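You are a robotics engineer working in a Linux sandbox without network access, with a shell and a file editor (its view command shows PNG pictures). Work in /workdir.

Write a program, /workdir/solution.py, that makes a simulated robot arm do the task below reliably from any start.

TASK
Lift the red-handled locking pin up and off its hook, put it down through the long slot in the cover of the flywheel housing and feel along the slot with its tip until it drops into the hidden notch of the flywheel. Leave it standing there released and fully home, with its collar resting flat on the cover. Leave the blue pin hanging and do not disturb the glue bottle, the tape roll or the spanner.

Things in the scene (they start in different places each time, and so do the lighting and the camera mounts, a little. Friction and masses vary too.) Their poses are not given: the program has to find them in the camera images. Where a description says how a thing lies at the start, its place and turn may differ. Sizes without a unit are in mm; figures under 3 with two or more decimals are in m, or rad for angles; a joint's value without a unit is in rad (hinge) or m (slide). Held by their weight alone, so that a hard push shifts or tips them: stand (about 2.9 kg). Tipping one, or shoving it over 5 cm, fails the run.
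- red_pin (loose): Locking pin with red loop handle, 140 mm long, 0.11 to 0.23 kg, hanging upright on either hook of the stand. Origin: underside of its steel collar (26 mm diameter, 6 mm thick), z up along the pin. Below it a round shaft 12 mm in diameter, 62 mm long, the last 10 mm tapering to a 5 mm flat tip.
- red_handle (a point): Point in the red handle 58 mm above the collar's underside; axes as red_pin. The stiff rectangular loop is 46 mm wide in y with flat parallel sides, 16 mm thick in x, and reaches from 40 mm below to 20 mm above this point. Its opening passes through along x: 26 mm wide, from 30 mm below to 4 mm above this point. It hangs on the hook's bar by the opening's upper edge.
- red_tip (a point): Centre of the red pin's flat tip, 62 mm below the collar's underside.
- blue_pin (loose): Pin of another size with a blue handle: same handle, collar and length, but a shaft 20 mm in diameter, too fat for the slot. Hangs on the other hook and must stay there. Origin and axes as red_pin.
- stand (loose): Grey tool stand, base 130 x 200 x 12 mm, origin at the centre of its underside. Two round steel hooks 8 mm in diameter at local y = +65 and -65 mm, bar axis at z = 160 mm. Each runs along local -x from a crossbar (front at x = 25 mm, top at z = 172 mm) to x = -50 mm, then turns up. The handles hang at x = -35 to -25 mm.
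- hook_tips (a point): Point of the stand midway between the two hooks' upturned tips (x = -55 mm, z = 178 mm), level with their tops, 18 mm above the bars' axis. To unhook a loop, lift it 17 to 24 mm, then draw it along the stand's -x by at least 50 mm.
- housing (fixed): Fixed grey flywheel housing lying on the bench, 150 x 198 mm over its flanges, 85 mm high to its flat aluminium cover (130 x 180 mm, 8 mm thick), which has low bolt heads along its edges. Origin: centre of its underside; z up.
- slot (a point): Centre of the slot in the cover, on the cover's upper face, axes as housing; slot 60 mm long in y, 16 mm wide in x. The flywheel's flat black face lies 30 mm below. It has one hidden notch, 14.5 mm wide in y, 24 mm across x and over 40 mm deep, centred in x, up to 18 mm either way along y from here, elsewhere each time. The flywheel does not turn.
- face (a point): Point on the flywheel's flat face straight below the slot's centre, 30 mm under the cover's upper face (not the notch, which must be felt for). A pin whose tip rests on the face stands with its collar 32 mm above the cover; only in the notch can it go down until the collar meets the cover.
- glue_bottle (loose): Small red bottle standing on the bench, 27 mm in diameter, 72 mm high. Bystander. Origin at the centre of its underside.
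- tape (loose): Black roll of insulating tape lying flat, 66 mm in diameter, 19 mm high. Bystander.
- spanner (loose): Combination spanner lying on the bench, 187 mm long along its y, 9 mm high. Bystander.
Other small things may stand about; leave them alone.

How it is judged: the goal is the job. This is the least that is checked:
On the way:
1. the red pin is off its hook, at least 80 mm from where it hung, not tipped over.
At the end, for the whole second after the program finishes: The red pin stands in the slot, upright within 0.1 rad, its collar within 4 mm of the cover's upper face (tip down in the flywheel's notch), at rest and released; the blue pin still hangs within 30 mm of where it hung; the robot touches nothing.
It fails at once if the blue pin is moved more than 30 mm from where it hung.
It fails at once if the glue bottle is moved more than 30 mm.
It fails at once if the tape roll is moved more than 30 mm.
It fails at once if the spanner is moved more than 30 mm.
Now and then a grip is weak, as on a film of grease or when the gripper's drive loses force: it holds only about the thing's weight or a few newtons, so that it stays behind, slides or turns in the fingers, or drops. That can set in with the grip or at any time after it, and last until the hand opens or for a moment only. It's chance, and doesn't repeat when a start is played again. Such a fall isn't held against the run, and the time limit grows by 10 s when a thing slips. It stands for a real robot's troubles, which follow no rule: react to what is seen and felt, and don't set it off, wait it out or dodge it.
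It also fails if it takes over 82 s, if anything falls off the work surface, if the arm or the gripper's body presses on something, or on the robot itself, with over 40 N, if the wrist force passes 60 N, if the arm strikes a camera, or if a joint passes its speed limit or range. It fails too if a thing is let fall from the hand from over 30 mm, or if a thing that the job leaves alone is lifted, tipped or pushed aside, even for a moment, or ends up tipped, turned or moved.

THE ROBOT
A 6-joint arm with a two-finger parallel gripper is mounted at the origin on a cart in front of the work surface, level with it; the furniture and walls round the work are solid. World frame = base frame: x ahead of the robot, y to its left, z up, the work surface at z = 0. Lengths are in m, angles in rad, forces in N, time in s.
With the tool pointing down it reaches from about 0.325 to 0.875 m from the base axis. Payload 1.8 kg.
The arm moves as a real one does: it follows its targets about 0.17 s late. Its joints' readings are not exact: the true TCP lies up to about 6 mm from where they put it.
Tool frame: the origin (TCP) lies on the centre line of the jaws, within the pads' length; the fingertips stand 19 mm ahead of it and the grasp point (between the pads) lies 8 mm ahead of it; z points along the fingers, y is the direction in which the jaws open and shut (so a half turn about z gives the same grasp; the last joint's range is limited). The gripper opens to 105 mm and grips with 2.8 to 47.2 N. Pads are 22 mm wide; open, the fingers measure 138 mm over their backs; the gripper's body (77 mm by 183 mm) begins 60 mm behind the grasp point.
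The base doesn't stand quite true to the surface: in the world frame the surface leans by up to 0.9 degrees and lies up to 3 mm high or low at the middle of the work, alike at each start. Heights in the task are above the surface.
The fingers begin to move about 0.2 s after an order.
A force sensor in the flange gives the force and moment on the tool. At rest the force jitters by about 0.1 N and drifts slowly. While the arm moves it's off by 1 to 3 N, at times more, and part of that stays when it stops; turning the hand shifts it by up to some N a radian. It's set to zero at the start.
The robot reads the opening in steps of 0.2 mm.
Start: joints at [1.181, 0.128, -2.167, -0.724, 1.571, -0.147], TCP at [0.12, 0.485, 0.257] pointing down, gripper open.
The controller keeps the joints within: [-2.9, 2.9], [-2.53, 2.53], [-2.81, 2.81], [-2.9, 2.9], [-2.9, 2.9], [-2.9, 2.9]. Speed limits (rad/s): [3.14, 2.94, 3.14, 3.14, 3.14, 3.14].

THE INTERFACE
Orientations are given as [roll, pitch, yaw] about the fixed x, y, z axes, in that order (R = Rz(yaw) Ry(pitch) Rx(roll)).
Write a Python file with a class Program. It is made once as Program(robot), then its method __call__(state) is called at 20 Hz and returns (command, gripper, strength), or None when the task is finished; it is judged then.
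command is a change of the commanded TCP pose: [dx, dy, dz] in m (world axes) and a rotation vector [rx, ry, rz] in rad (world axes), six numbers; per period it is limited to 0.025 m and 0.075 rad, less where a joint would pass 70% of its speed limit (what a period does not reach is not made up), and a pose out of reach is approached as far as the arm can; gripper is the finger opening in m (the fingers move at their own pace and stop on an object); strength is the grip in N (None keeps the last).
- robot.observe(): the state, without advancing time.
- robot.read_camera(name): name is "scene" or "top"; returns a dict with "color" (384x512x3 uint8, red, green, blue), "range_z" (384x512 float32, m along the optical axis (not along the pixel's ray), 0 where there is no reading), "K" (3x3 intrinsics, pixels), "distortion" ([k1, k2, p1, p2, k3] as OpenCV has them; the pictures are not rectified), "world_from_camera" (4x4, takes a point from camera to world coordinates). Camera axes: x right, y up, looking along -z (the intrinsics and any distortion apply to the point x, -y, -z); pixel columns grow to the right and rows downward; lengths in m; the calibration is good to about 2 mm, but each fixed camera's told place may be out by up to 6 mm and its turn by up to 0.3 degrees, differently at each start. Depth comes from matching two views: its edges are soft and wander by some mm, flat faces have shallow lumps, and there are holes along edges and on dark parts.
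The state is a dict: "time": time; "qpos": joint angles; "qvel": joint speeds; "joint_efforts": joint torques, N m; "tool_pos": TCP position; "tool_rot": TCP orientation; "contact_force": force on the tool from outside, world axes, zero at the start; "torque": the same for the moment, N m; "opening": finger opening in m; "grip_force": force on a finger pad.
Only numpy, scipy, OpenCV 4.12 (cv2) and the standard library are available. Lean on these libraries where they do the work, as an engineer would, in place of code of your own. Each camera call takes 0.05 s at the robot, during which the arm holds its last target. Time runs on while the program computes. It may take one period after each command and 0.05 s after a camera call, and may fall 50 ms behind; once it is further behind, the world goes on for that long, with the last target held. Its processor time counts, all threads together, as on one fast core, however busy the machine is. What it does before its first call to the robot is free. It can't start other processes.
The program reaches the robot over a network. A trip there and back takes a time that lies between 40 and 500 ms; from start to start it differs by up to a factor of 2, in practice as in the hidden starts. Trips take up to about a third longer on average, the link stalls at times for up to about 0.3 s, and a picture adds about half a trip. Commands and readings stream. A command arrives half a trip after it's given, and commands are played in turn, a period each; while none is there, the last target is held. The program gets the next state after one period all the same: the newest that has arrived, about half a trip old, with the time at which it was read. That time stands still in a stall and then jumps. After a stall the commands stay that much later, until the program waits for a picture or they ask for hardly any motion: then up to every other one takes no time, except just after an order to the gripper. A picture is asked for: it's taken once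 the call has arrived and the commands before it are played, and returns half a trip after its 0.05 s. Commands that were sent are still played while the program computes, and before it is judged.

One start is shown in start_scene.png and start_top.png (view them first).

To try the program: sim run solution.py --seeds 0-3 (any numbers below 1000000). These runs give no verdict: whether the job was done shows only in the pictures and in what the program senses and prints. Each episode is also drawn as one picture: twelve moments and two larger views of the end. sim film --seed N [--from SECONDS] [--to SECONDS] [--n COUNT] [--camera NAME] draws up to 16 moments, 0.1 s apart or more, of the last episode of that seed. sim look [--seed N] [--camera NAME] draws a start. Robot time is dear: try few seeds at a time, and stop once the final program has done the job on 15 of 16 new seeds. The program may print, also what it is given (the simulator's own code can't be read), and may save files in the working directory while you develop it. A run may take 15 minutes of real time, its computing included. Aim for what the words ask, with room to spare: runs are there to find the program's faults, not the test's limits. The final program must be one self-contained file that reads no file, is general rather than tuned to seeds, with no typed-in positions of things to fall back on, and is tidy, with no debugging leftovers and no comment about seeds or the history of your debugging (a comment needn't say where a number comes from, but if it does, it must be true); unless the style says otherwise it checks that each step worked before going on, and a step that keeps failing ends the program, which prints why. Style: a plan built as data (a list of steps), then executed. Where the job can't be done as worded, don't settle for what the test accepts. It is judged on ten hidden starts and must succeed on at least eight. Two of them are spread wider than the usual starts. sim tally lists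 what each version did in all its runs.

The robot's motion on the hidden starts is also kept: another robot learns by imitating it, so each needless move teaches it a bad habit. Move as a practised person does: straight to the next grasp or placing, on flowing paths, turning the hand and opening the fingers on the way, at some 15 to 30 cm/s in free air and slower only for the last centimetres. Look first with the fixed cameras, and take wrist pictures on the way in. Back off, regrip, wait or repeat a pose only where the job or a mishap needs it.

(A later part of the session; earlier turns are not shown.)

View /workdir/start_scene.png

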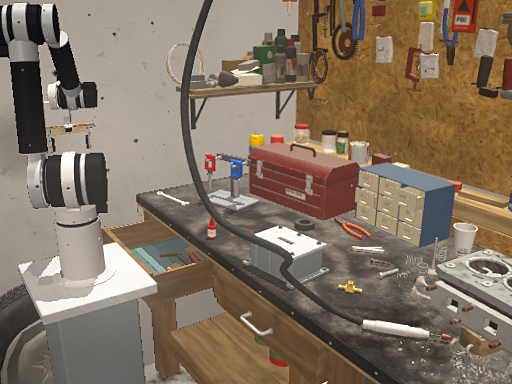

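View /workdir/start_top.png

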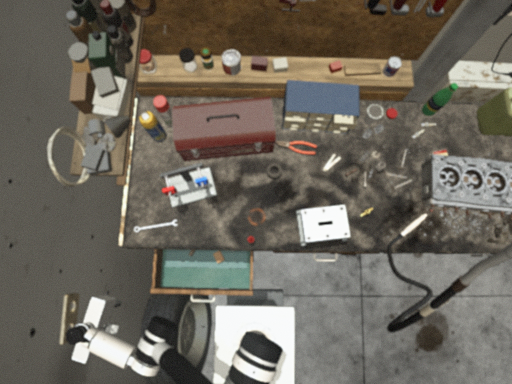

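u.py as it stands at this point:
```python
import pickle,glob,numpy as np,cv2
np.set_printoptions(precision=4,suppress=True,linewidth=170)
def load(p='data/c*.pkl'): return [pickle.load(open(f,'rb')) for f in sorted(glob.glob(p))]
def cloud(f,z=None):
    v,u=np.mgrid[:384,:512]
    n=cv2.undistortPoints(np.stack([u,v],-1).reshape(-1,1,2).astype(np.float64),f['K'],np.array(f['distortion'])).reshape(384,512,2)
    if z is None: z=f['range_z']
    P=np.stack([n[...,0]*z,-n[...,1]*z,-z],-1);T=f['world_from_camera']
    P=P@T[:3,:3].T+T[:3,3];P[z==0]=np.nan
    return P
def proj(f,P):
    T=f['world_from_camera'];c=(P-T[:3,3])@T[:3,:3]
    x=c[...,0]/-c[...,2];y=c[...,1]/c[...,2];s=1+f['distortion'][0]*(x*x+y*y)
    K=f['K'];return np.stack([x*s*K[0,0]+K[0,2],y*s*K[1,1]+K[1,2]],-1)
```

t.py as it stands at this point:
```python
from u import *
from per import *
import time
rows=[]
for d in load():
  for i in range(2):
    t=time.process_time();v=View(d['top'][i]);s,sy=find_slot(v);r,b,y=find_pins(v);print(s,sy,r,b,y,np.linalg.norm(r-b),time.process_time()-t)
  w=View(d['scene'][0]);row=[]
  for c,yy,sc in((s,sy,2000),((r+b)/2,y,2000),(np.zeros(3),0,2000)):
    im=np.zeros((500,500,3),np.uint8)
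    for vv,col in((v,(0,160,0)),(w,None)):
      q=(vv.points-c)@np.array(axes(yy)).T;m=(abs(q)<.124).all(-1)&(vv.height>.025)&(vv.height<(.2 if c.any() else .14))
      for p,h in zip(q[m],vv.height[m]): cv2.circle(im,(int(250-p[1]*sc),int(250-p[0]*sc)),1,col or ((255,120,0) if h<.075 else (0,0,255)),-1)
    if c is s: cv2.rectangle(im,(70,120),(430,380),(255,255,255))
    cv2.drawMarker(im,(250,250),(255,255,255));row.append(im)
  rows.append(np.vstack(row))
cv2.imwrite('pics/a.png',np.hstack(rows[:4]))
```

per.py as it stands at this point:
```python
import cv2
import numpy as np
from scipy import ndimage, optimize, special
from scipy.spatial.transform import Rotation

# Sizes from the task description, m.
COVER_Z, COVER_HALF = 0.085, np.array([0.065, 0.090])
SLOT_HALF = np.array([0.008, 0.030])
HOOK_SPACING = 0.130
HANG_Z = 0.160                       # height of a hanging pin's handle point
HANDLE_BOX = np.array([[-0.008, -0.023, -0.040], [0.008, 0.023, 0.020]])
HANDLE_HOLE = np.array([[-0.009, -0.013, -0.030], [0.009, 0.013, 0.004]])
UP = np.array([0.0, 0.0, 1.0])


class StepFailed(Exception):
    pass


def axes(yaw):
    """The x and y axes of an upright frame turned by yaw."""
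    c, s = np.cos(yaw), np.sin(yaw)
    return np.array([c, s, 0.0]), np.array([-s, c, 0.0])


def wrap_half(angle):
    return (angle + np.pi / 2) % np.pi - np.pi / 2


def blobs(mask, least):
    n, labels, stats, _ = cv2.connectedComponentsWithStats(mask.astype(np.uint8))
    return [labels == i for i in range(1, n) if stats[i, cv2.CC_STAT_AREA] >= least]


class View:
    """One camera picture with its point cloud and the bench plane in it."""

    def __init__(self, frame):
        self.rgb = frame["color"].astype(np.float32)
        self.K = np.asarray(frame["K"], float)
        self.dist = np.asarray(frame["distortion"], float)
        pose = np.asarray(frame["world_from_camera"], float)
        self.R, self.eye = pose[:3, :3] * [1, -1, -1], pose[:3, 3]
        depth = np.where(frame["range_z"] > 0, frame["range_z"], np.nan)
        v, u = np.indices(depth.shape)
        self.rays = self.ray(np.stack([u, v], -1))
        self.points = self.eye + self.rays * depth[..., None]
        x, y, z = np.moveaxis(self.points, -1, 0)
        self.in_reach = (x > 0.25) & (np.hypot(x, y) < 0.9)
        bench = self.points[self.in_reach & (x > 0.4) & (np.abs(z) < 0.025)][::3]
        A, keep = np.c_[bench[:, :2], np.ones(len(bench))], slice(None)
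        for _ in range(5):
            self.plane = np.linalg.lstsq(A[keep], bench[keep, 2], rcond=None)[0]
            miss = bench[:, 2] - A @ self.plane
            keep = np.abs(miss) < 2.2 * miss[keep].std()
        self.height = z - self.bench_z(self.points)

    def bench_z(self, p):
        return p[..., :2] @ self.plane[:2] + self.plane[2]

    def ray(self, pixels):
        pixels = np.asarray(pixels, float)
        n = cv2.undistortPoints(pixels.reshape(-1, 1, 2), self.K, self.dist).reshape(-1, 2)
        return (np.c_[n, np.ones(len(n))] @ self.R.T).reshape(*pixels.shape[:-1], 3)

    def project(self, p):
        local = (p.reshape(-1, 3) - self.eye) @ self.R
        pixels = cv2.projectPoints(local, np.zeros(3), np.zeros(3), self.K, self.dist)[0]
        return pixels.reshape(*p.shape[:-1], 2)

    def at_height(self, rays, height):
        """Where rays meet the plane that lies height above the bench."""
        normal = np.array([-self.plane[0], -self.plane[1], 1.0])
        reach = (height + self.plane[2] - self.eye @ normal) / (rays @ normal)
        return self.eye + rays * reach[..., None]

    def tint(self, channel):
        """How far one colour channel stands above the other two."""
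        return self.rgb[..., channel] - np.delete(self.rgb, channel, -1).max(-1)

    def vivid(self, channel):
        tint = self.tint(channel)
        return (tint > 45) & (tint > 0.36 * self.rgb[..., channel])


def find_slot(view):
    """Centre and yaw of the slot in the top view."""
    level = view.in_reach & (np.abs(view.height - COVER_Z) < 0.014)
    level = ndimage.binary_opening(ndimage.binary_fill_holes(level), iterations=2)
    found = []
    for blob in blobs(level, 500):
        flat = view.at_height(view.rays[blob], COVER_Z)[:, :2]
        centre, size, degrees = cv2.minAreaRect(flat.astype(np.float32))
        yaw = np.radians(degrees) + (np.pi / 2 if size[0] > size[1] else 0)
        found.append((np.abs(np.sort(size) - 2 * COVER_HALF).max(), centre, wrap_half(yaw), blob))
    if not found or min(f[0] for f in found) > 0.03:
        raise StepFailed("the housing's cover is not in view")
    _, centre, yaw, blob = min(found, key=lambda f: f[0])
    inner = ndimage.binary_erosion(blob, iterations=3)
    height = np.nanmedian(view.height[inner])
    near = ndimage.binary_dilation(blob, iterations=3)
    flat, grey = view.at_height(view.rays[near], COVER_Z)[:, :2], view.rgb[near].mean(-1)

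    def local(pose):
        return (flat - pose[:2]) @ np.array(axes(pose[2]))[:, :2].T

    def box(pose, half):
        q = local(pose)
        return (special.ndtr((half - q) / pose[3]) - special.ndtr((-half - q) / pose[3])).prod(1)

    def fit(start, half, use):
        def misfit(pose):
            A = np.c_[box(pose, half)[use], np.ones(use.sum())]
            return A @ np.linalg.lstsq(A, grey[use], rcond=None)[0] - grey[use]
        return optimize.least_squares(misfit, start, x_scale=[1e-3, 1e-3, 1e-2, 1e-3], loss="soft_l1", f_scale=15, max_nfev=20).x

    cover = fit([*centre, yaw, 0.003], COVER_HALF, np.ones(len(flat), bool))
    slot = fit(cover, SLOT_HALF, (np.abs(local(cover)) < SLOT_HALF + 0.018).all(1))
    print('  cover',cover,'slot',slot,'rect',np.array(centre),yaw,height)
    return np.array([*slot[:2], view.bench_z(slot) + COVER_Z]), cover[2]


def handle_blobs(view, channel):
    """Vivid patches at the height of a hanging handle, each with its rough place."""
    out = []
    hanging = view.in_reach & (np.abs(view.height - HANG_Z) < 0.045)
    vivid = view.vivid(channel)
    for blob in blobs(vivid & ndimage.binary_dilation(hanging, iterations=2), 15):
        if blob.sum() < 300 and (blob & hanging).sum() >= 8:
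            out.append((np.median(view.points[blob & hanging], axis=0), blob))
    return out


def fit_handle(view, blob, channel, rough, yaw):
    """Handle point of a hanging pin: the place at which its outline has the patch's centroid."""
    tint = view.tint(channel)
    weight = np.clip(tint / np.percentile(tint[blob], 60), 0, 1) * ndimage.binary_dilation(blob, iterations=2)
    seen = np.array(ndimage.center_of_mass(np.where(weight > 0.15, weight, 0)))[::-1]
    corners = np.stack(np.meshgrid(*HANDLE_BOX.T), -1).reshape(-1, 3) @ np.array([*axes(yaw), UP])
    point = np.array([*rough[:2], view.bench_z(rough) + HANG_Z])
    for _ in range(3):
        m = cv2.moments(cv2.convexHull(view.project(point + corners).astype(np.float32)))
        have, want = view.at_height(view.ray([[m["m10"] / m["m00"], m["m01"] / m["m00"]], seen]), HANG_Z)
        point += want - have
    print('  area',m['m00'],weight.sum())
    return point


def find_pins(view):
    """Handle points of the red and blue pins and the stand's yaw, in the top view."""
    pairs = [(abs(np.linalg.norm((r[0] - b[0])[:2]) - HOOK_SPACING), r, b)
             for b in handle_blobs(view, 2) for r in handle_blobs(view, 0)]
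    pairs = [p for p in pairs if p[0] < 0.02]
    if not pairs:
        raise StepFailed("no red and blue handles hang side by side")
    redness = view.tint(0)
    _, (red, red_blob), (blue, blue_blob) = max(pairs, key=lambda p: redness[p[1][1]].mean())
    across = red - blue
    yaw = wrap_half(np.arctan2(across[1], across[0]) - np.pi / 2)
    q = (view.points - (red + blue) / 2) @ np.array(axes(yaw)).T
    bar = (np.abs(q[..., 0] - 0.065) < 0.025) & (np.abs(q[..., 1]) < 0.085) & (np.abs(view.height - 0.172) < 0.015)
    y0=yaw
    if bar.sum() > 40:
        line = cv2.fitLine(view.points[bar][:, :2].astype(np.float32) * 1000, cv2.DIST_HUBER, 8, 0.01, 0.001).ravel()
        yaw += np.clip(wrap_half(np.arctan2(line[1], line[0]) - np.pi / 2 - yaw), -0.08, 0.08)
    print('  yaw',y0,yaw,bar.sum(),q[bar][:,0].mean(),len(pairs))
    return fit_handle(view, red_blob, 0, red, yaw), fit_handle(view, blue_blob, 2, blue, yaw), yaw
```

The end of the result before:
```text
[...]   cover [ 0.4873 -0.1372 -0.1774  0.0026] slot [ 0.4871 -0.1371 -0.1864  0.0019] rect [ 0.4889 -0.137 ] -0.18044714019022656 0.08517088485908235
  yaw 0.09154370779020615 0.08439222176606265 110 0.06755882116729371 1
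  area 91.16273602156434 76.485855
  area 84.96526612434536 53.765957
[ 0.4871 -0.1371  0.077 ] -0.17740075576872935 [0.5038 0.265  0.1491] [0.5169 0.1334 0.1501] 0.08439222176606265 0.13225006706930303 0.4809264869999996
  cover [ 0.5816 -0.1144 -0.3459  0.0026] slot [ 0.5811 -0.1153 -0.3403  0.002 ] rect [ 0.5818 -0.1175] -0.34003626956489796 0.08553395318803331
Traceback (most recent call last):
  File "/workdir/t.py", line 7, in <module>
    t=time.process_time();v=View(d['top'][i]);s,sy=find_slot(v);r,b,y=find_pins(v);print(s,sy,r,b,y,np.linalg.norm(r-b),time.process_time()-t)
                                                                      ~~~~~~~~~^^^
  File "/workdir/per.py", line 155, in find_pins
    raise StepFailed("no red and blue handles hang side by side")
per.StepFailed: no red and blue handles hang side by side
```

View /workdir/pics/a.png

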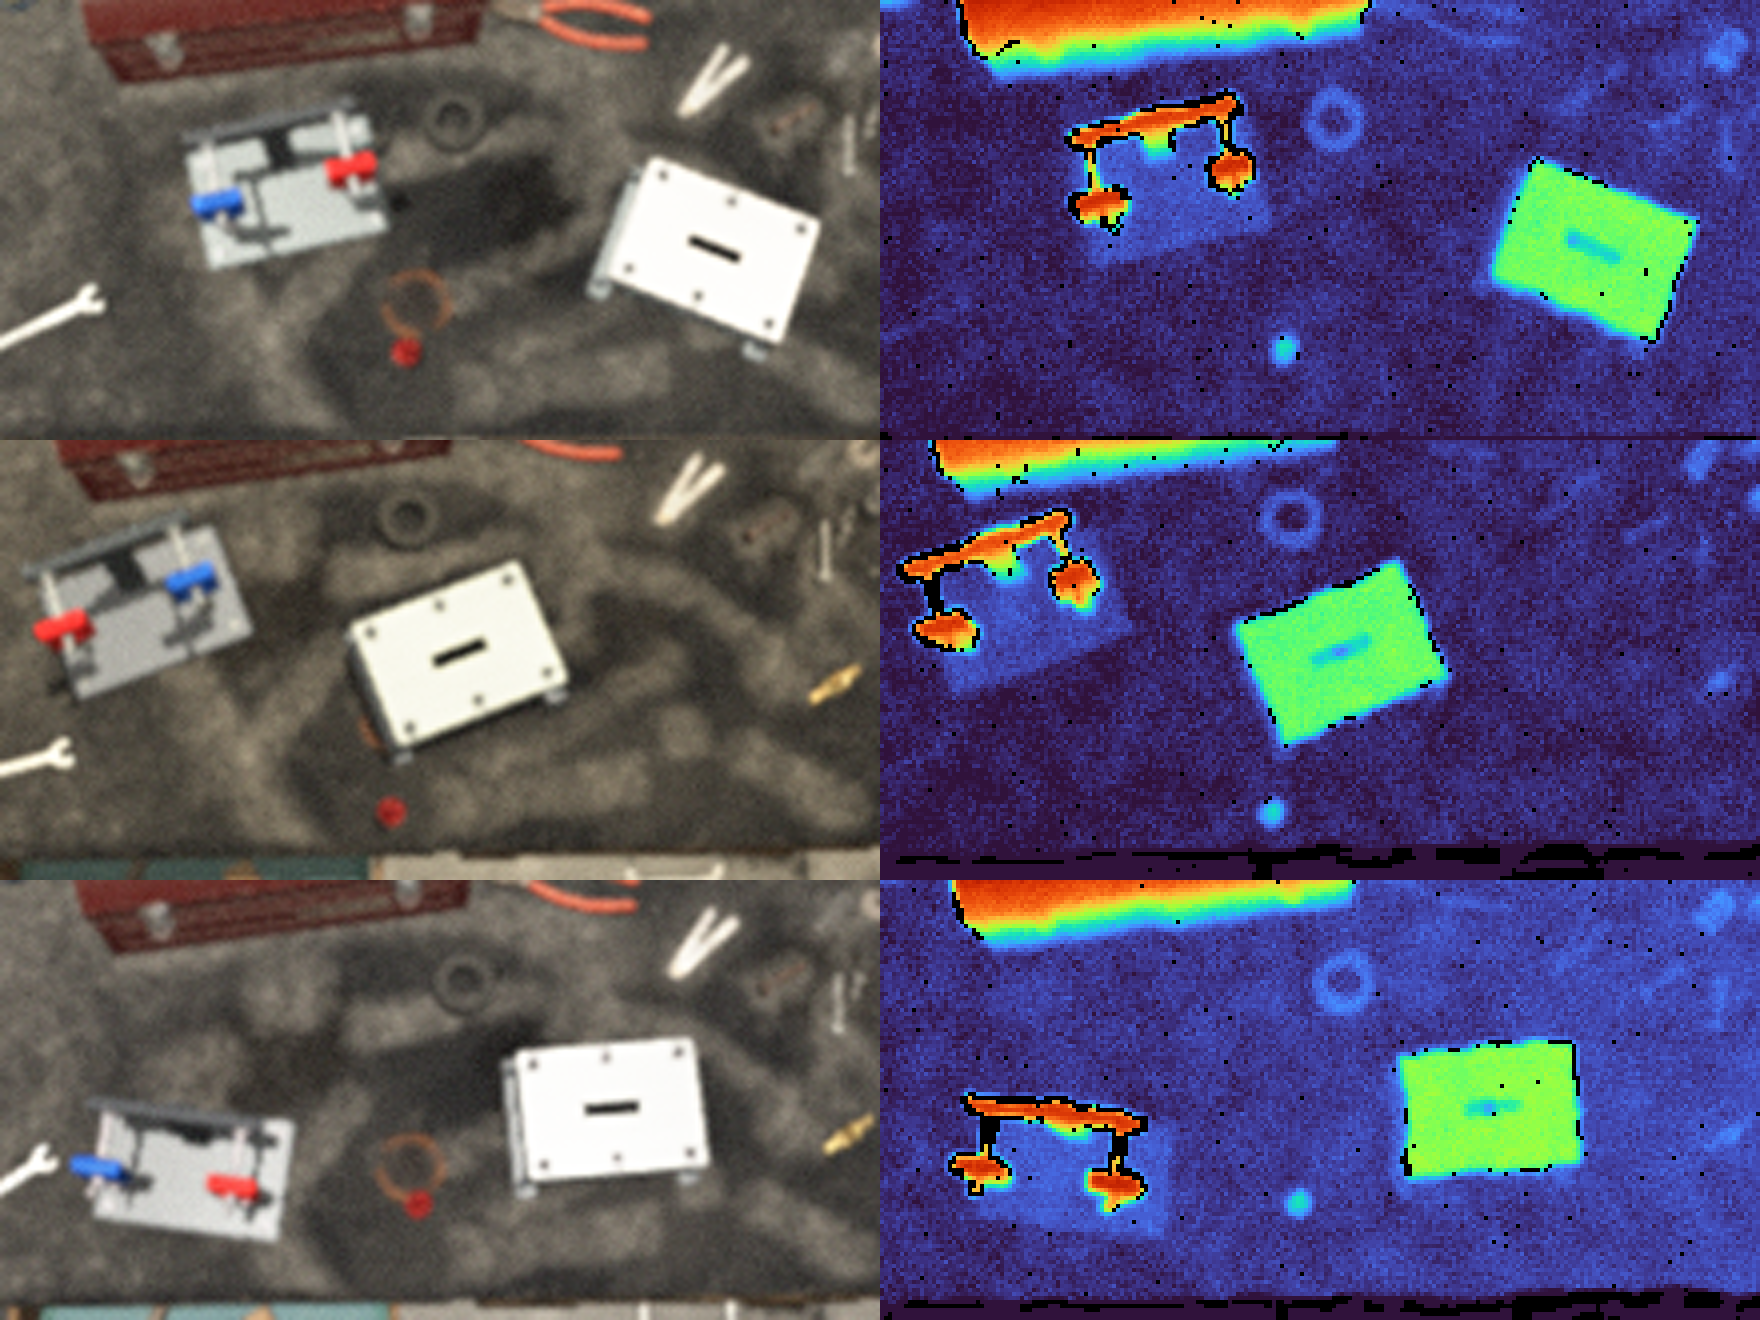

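```bash
cd /workdir; cat > t2.py <<'E'
from u import *
from per import *
for d in load():
  v=View(d['top'][0])
  for ch in(0,2): print(ch,[(p,b.sum(),np.median(v.rgb[b],0)) for p,b in handle_blobs(v,ch)])
np.set_printoptions(precision=0)
for sl,ch in((np.s_[216:228,214:232],2),(np.s_[218:230,178:196],0)):
  print(v.tint(ch)[sl]);print(v.rgb[...,ch][sl]);print(v.height[sl]*1000)
E
python3 t2.py
```

```text
0 [(array([0.6292, 0.0661, 0.1647]), np.int64(82), array([235.,  70.,  64.], dtype=float32))]
2 [(array([0.5954, 0.1916, 0.1687]), np.int64(52), array([ 65.5, 122. , 224.5], dtype=float32))]
0 [(array([0.5826, 0.3192, 0.1565]), np.int64(103), array([225.,  66.,  58.], dtype=float32))]
2 [(array([0.6275, 0.2015, 0.1641]), np.int64(50), array([ 58. , 117.5, 212. ], dtype=float32))]
0 [(array([0.478 , 0.165 , 0.1711]), np.int64(63), array([245.,  84.,  80.], dtype=float32))]
2 [(array([0.498 , 0.2953, 0.1668]), np.int64(53), array([ 71., 127., 219.], dtype=float32))]
0 [(array([0.5892, 0.0653, 0.1673]), np.int64(69), array([237.,  76.,  71.], dtype=float32))]
2 [(array([0.5839, 0.19  , 0.1772]), np.int64(40), array([ 79. , 131.5, 225. ], dtype=float32))]
0 [(array([0.4999, 0.2587, 0.1551]), np.int64(79), array([232.,  77.,  68.], dtype=float32))]
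2 [(array([0.5112, 0.1353, 0.1616]), np.int64(24), array([ 69.5, 124. , 219.5], dtype=float32))]
0 [(array([0.4858, 0.2691, 0.162 ]), np.int64(80), array([243.5,  81. ,  72.5], dtype=float32))]
2 []
[[ -8.  -8.  -8.  -6.  -8.  -7.  -9.  -4.  -5.  -4.  -6.  -9.  -8.  -5.  -7.  -5.  -7.  -3.]
 [ -3.  -3.  -4.  -4.  -3.  -6.  -5.  -5.  -7.  -6.  -3.   4.   7.  10.  -2.  -8.  -5.  -4.]
 [ -4.  -3.   0.   1.   2.   4.   8.  18.  19.  25.  32.  38.  51.  54.  22.  -7.  -7.  -5.]
 [ -2.   0.  11.  24.  34.  41.  53.  59.  65.  67.  66.  73.  73.  81.  49.   4.  -9.  -5.]
 [ -3.   5.  25.  48.  68.  70.  74.  71.  74.  76.  79.  72.  76.  89.  69.  13.  -7.  -5.]
 [ -4.   4.  35.  57.  66.  75.  77.  82.  81.  75.  73.  71.  77.  89.  77.  19.  -8.  -6.]
 [ -3.   3.  31.  58.  73.  88.  89.  91.  89.  93.  94.  91.  98.  93.  64.  12.  -9.  -4.]
 [ -5.  -2.  13.  46.  80.  97. 103.  86.  68.  59.  74.  81.  80.  67.  37.   5.  -6.  -3.]
 [ -4.  -5.  -3.   6.  24.  37.  40.  31.  17.  13.  28.  51.  44.  32.  12.  -5.  -4.  -3.]
 [ -4.  -5.  -4.  -5.  -3.  -3.   0.   1.  -1.  -1.   6.  17.  12.   8.   0.  -6.  -5.  -4.]
 [ -3.  -3.  -3.  -5.  -4.  -5.  -5.  -4.  -4.  -7.  -6.  -5.  -2.  -4.  -3.  -7.  -7.  -8.]
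 [ -4.  -4.  -4.  -3.  -4.  -3.  -4.  -3.  -3.  -4.  -8.  -5.  -5.  -4.  -4.  -7.  -7.  -5.]]
[[196. 218. 222. 218. 217. 220. 214. 230. 237. 230. 223. 209. 178. 144. 163. 197. 222. 232.]
 [233. 238. 238. 238. 237. 234. 228. 228. 236. 229. 222. 220. 202. 173. 178. 211. 228. 236.]
 [238. 238. 238. 241. 241. 236. 231. 227. 231. 228. 229. 232. 231. 208. 196. 212. 228. 234.]
 [240. 237. 244. 246. 247. 246. 245. 245. 243. 244. 245. 247. 249. 241. 218. 212. 220. 233.]
 [237. 238. 244. 251. 251. 251. 251. 252. 252. 252. 252. 254. 254. 249. 229. 204. 217. 227.]
 [237. 235. 243. 253. 254. 253. 254. 253. 253. 253. 254. 254. 255. 250. 226. 198. 216. 232.]
 [237. 235. 242. 250. 252. 252. 251. 248. 245. 241. 241. 242. 237. 221. 187. 187. 227. 237.]
 [238. 237. 234. 233. 227. 218. 216. 220. 216. 208. 190. 189. 180. 150. 134. 172. 226. 240.]
 [237. 238. 231. 214. 179. 167. 178. 193. 208. 194. 165. 149. 141. 114. 116. 186. 237. 244.]
 [239. 238. 237. 229. 211. 200. 210. 210. 211. 198. 154. 125. 117. 102. 135. 190. 232. 241.]
 [239. 238. 241. 237. 233. 234. 235. 229. 212. 188. 136. 110. 110. 118. 146. 184. 206. 215.]
 [239. 238. 239. 240. 238. 239. 238. 237. 230. 192. 147. 120. 124. 143. 157. 164. 173. 172.]]
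[[  8.  11.  11.  11.  12.  10.  19.  nan  nan  nan  nan  32.  34.  24.  29.  12.  18.  12.]
 [ 14.   7.  14.  22.  31.  28.  40.  nan  nan 149.  nan  nan  nan  nan  nan  nan  23.  17.]
 [ 15.  16.  34.  nan  nan  nan  nan  nan 150. 169. 162. 159. 158.  nan  nan  nan  32.  14.]
 [ 16.  21.  nan  nan 154. 156. 159. 167. 174. 176. 179. 174. 179. 178. 153.  nan  nan  16.]
 [ 12.  nan  nan 154. 174. 179. 175. 172. 175. 180. 180. 184. 179. 181. 164.  nan  nan  19.]
 [ 14.  nan  nan 146. 170. 179. 176. 178. 177. 177. 171. 175. 172. 176. 155. 113.  nan  16.]
 [ 11.  25.  nan  nan 161. 168. 163. 161. 167. 165.  nan  nan 150. 146. 134.  nan  39.  16.]
 [  9.  13.  nan  nan 136. 155. 139. 140. 157. 154. 138. 130. 123. 106.  nan  nan  26.  19.]
 [ 18.  18.  22.  55.  nan 108. 107. 112. 145. 150. 127. 108.  nan  59.  36.  26.  11.  nan]
 [ 10.  14.  11.  29.  45.  57.  nan  nan  nan 151. 119.  90.  nan  nan  15.  13.  11.  19.]
 [  9.  10.   7.  10.  20.  19.  30.  nan  nan  nan  nan  nan  nan  nan  13.   8.   7.  18.]
 [ 12.  14.  11.   9.  14.  16.   9.  nan  nan  nan  nan  36.  18.   7.  15.   5.   9.   8.]]
[[  5.   6.   4.   4.   6.   3.   1.   7.   6.   9.   3.   1.  -3.  -4.  -8.  -7.  -2.  -4.]
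 [  7.   4.   9.   4.   4.   0.   1.  -3.   1.   3.   0.  -1.  -5.  -6.  -7.  -7.  -8.  -4.]
 [  6.   4.   3.   3.   4.  10.   5.   9.   6.   4.  -2.   5.   3.   6.   8.   3.  -6.  -5.]
 [  3.   6.   7.  22.  60.  79.  88.  81.  69.  49.  34.  45.  51.  60.  59.  32.   4.  -7.]
 [  7.   6.  21.  81. 140. 174. 171. 172. 151. 124. 106. 118. 128. 130. 129.  96.  28.  -1.]
 [  7.   8.  41. 127. 167. 172. 176. 174. 169. 162. 156. 160. 164. 162. 166. 157.  71.  15.]
 [  4.   9.  54. 139. 161. 166. 171. 172. 171. 171. 168. 174. 172. 173. 173. 178. 101.  37.]
 [  6.   4.  43. 127. 162. 171. 175. 174. 179. 164. 161. 168. 179. 175. 176. 157. 101.  41.]
 [  6.   4.  28.  84. 133. 156. 167. 169. 162. 124.  94. 122. 154. 161. 146. 113.  77.  40.]
 [  5.   3.   9.  29.  63.  76.  84.  95.  79.  45.  26.  41.  75.  97.  83.  59.  43.  22.]
 [  6.   7.   4.   8.  12.  11.  24.  35.  30.  13.   7.  11.  17.  23.  25.  21.  10.   4.]
 [  8.   6.   5.   1.   9.   3.   6.  11.   8.   3.   2.  -1.  -1.  -4.  -1.   2.   0.  -5.]]
[[110. 111. 109.  96.  97.  93.  87. 102. 151. 223. 235. 224. 230. 231. 217. 207. 190. 160.]
 [107. 104. 108. 103.  98.  85.  83.  87. 151. 222. 238. 224. 228. 230. 227. 222. 207. 200.]
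 [ 94. 102. 103. 104.  94.  95.  88.  94. 146. 212. 235. 227. 223. 228. 225. 220. 213. 215.]
 [ 97.  96. 106. 117. 143. 160. 165. 156. 187. 226. 237. 232. 235. 236. 234. 220. 212. 212.]
 [108. 104. 117. 168. 221. 243. 246. 245. 244. 245. 248. 246. 247. 249. 245. 226. 190. 188.]
 [112. 112. 136. 206. 253. 255. 255. 255. 254. 253. 252. 252. 252. 253. 253. 233. 172. 152.]
 [113. 109. 144. 224. 255. 255. 255. 254. 253. 253. 253. 252. 252. 252. 252. 230. 148. 116.]
 [106. 107. 143. 211. 253. 255. 254. 253. 252. 252. 251. 250. 244. 243. 236. 195. 131. 109.]
 [103.  98. 121. 174. 214. 226. 216. 219. 223. 235. 239. 227. 216. 210. 190. 151. 112. 108.]
 [ 99.  97. 102. 121. 141. 138. 129. 134. 154. 203. 230. 204. 170. 165. 156. 127. 104. 116.]
 [100.  93.  95.  99. 106.  98.  92.  90. 112. 185. 230. 200. 168. 147. 136. 125. 116. 123.]
 [104. 102. 101. 103. 109. 106.  87.  91. 119. 178. 206. 198. 203. 184. 151. 129. 131. 146.]]
[[  1.   1.   2.   0.   0.   0.   2.  -1.  10.  nan 121.  nan  32.   8.  10.  16.  12.  12.]
 [  4.   2.   5.   2.  -1.   1.   1.   3.   7.  nan 120.  nan  nan  17.  17.  13.  11.  13.]
 [  5.   0.   6.  11.   9.   7.   8.   4.  10.  nan 130.  nan  nan  nan  nan  nan  24.  13.]
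 [ -1.  -0.   5.  10.  34.  49.  47.  44.  48.  nan 142. 142.  nan  nan  nan  nan  nan  14.]
 [  1.  -1.  12.  nan  nan  nan  nan  nan  nan  nan 164. 171. 175. 175. 173.  nan  nan  30.]
 [ -3.   1.  11.  nan  nan 168. 176. 170. 171. 172. 179. 180. 178. 182. 178. 157.  nan  nan]
 [  6.   5.  12.  nan 139. 174. 180. 178. 177. 183. 180. 180. 179. 180. 176. 162.  nan  nan]
 [  1.   3.   6.  nan  nan 158. 177. 181. 177. 173. 170. 174. 176. 170. 176. 158. 135.  nan]
 [  1.   6.   4.  20.  nan  nan 149. 164. 161.  nan 165. 167. 153. 152. 151. 151. 124.  86.]
 [  2.   6.  -0.  -0.  12.  30.  nan 111. 119. 132. 158. 149. 135. 133. 132. 126.  98.  nan]
 [  3.   6.   1.   2.   3.   2.  16.  33.  nan  nan 138. 144. 125. 120. 113.  99.  68.  36.]
 [  2.  -1.   3.  -1.   6.   1.   2.  -2.  11.  nan 139. 133.  nan  99.  97.  nan  43.  20.]]
```

```bash
cd /workdir; python3 - <<'E'
s=open('per.py').read()
s=s.replace("return (tint > 45) & (tint > 0.36 * self.rgb[..., channel])","return (tint > 30) & (tint > (0.36 if channel == 0 else 0.15) * self.rgb[..., channel])")
open('per.py','w').write(s)
E
OMP_NUM_THREADS=1 OPENBLAS_NUM_THREADS=1 python3 t.py | grep -v '^ '; cp pics/a.png pics/clouds.png
```

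View /workdir/pics/clouds.png

```text
[ 0.5659 -0.3005  0.0833] -0.3967784354678026 [0.635  0.0673 0.1562] [0.6    0.1965 0.1551] 0.22044435341889468 0.13386625969317648 0.248496135
[ 0.5659 -0.3003  0.0835] -0.39571167770476795 [0.6349 0.0674 0.1563] [0.6    0.1966 0.1552] 0.21908536751801577 0.1338105755635368 0.2184940569999999
[ 0.5689 -0.0585  0.0803] 0.3552895847588046 [0.5867 0.3272 0.1539] [0.6324 0.2039 0.1545] 0.3048268874459943 0.13143772498847897 0.1452088100000002
[ 0.5689 -0.0586  0.0803] 0.35608664895251385 [0.5868 0.3272 0.1539] [0.6323 0.204  0.1546] 0.3208567221933085 0.13133341865196604 0.14319739099999995
[ 0.5655 -0.2103  0.0888] 0.07078751695817094 [0.4805 0.1689 0.1597] [0.5006 0.3007 0.1584] -0.1272486448287964 0.13335343408987138 0.141327784
[ 0.5655 -0.2104  0.0888] 0.07051233320524838 [0.4805 0.169  0.1593] [0.5008 0.3011 0.158 ] -0.13091444969177246 0.13369137120413613 0.15659834100000003
[ 0.5492 -0.1615  0.0909] -0.32926790531399613 [0.5959 0.0657 0.165 ] [0.5908 0.1974 0.1643] -0.0031692981719970703 0.1318057351505156 0.14870868199999987
[ 0.5493 -0.1615  0.0907] -0.3303081473709752 [0.5959 0.0657 0.1649] [0.5908 0.1975 0.1642] -0.007863521575927734 0.1319434407130656 0.18700254100000024
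[ 0.4872 -0.1371  0.077 ] -0.1762813575736148 [0.5038 0.2648 0.1492] [0.5189 0.1333 0.1502] 0.06210866768891421 0.13238987893028611 0.1911897159999998
[ 0.4871 -0.1371  0.077 ] -0.17740075576872935 [0.5038 0.265  0.1491] [0.5188 0.1334 0.1501] 0.08439222176606265 0.13243271846724983 0.18930108200000006
[ 0.5811 -0.1153  0.0782] -0.34591207202939833 [0.4901 0.2793 0.1507] [0.4919 0.1441 0.1515] 0.013137491541453272 0.13515188934639705 0.21281183700000028
[ 0.5811 -0.1154  0.0783] -0.34809350716940923 [0.4902 0.2793 0.1507] [0.4919 0.1441 0.1515] 0.0017015059762679474 0.1352551932422136 0.20731841199999979
```

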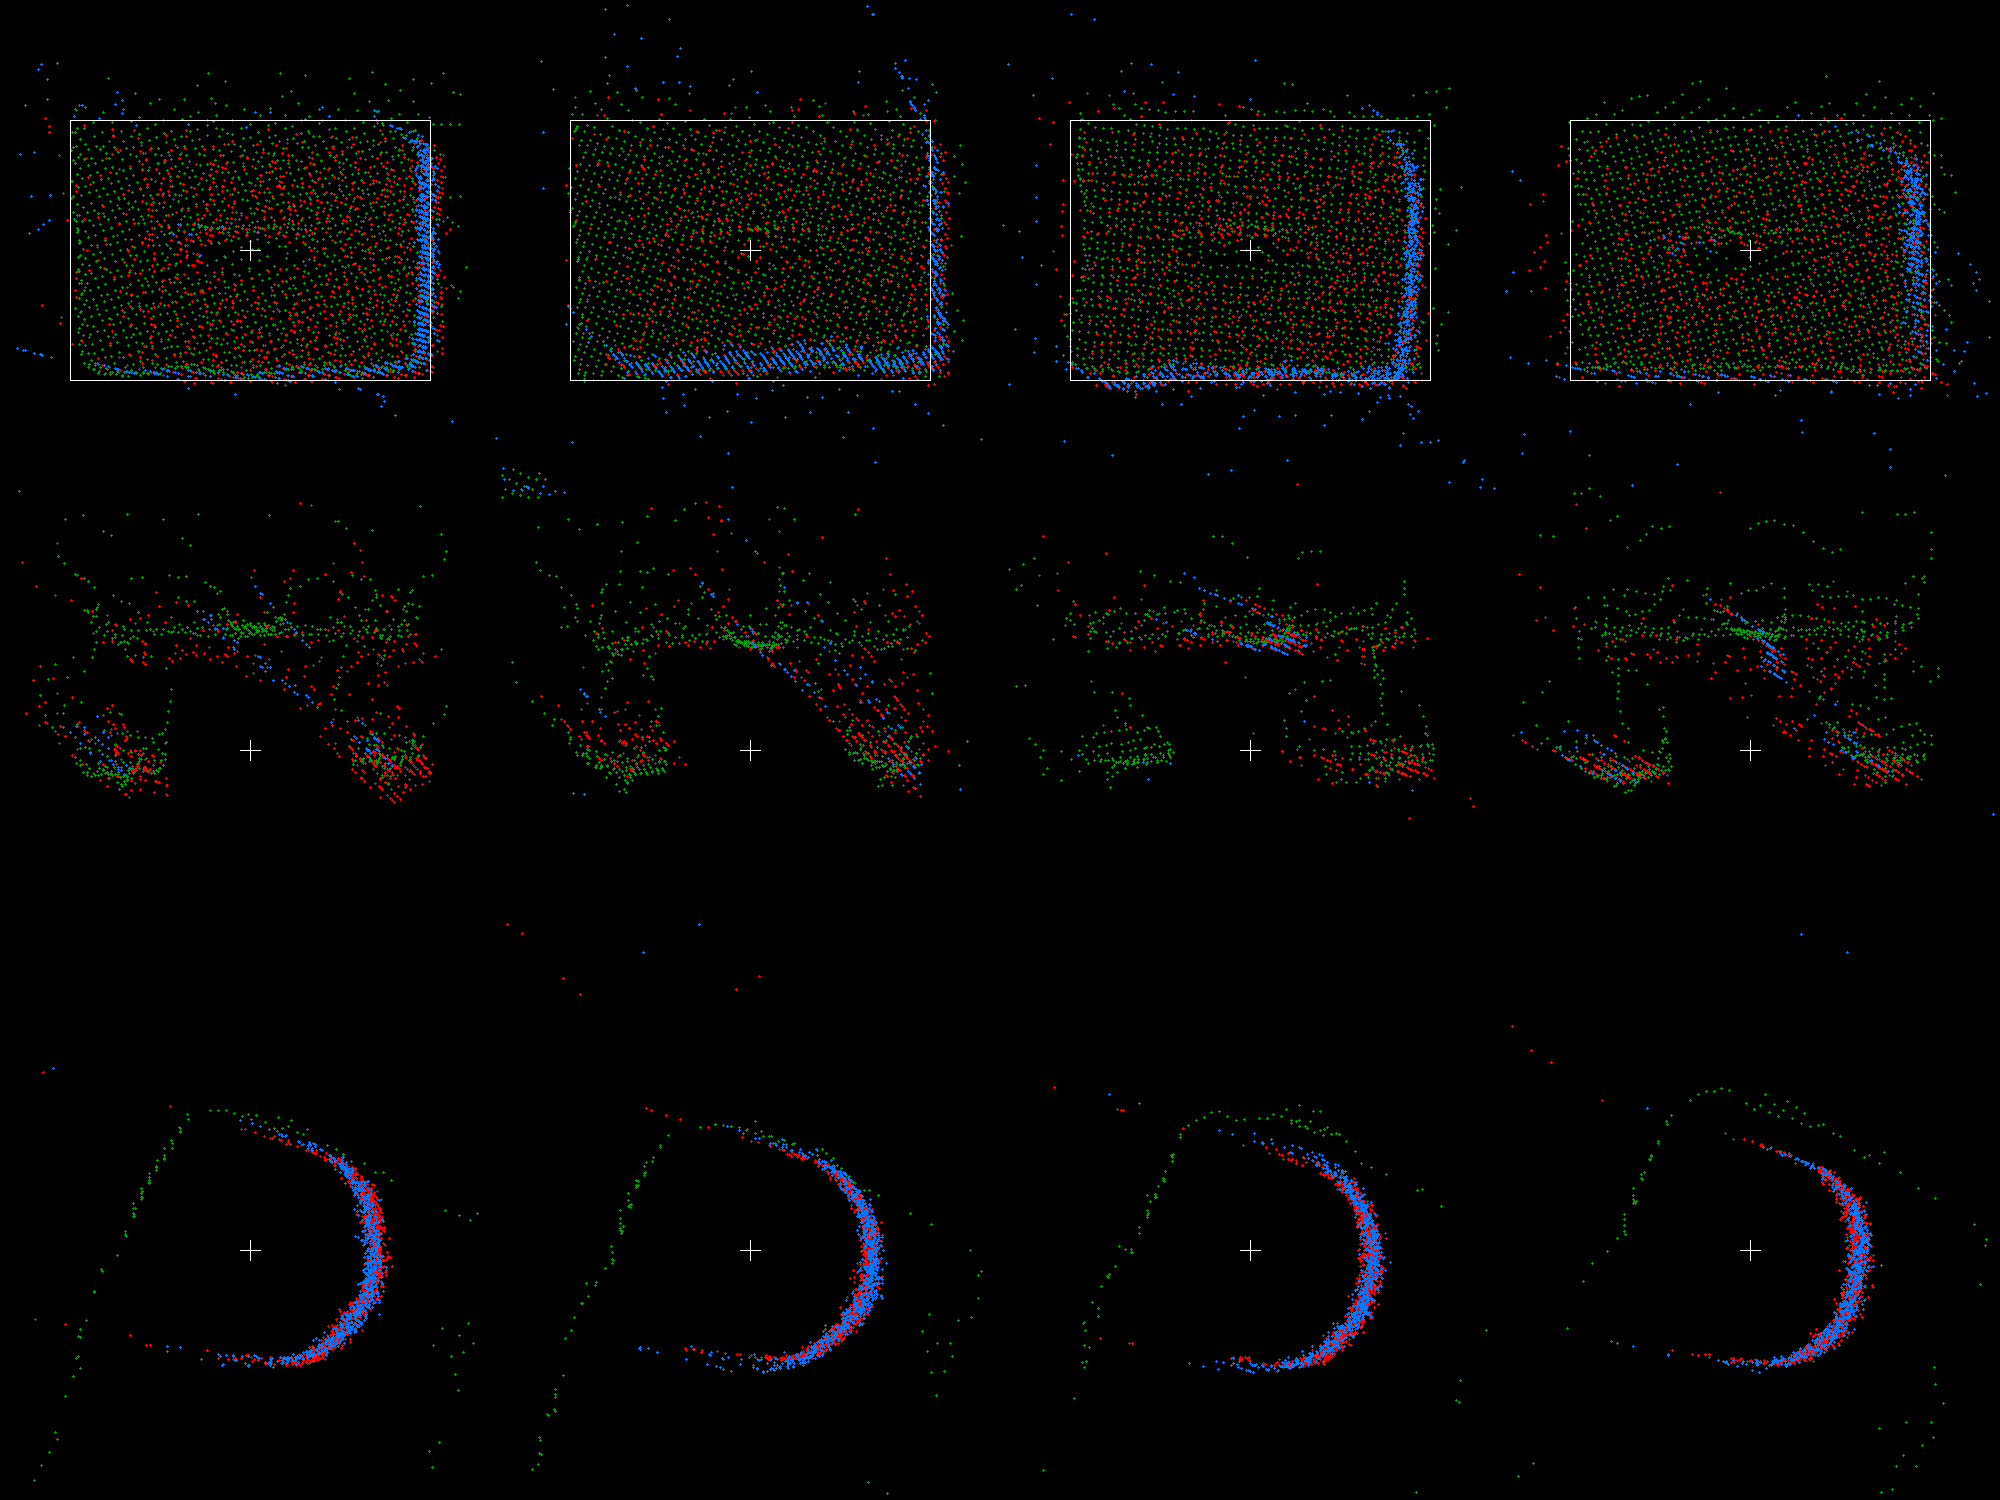

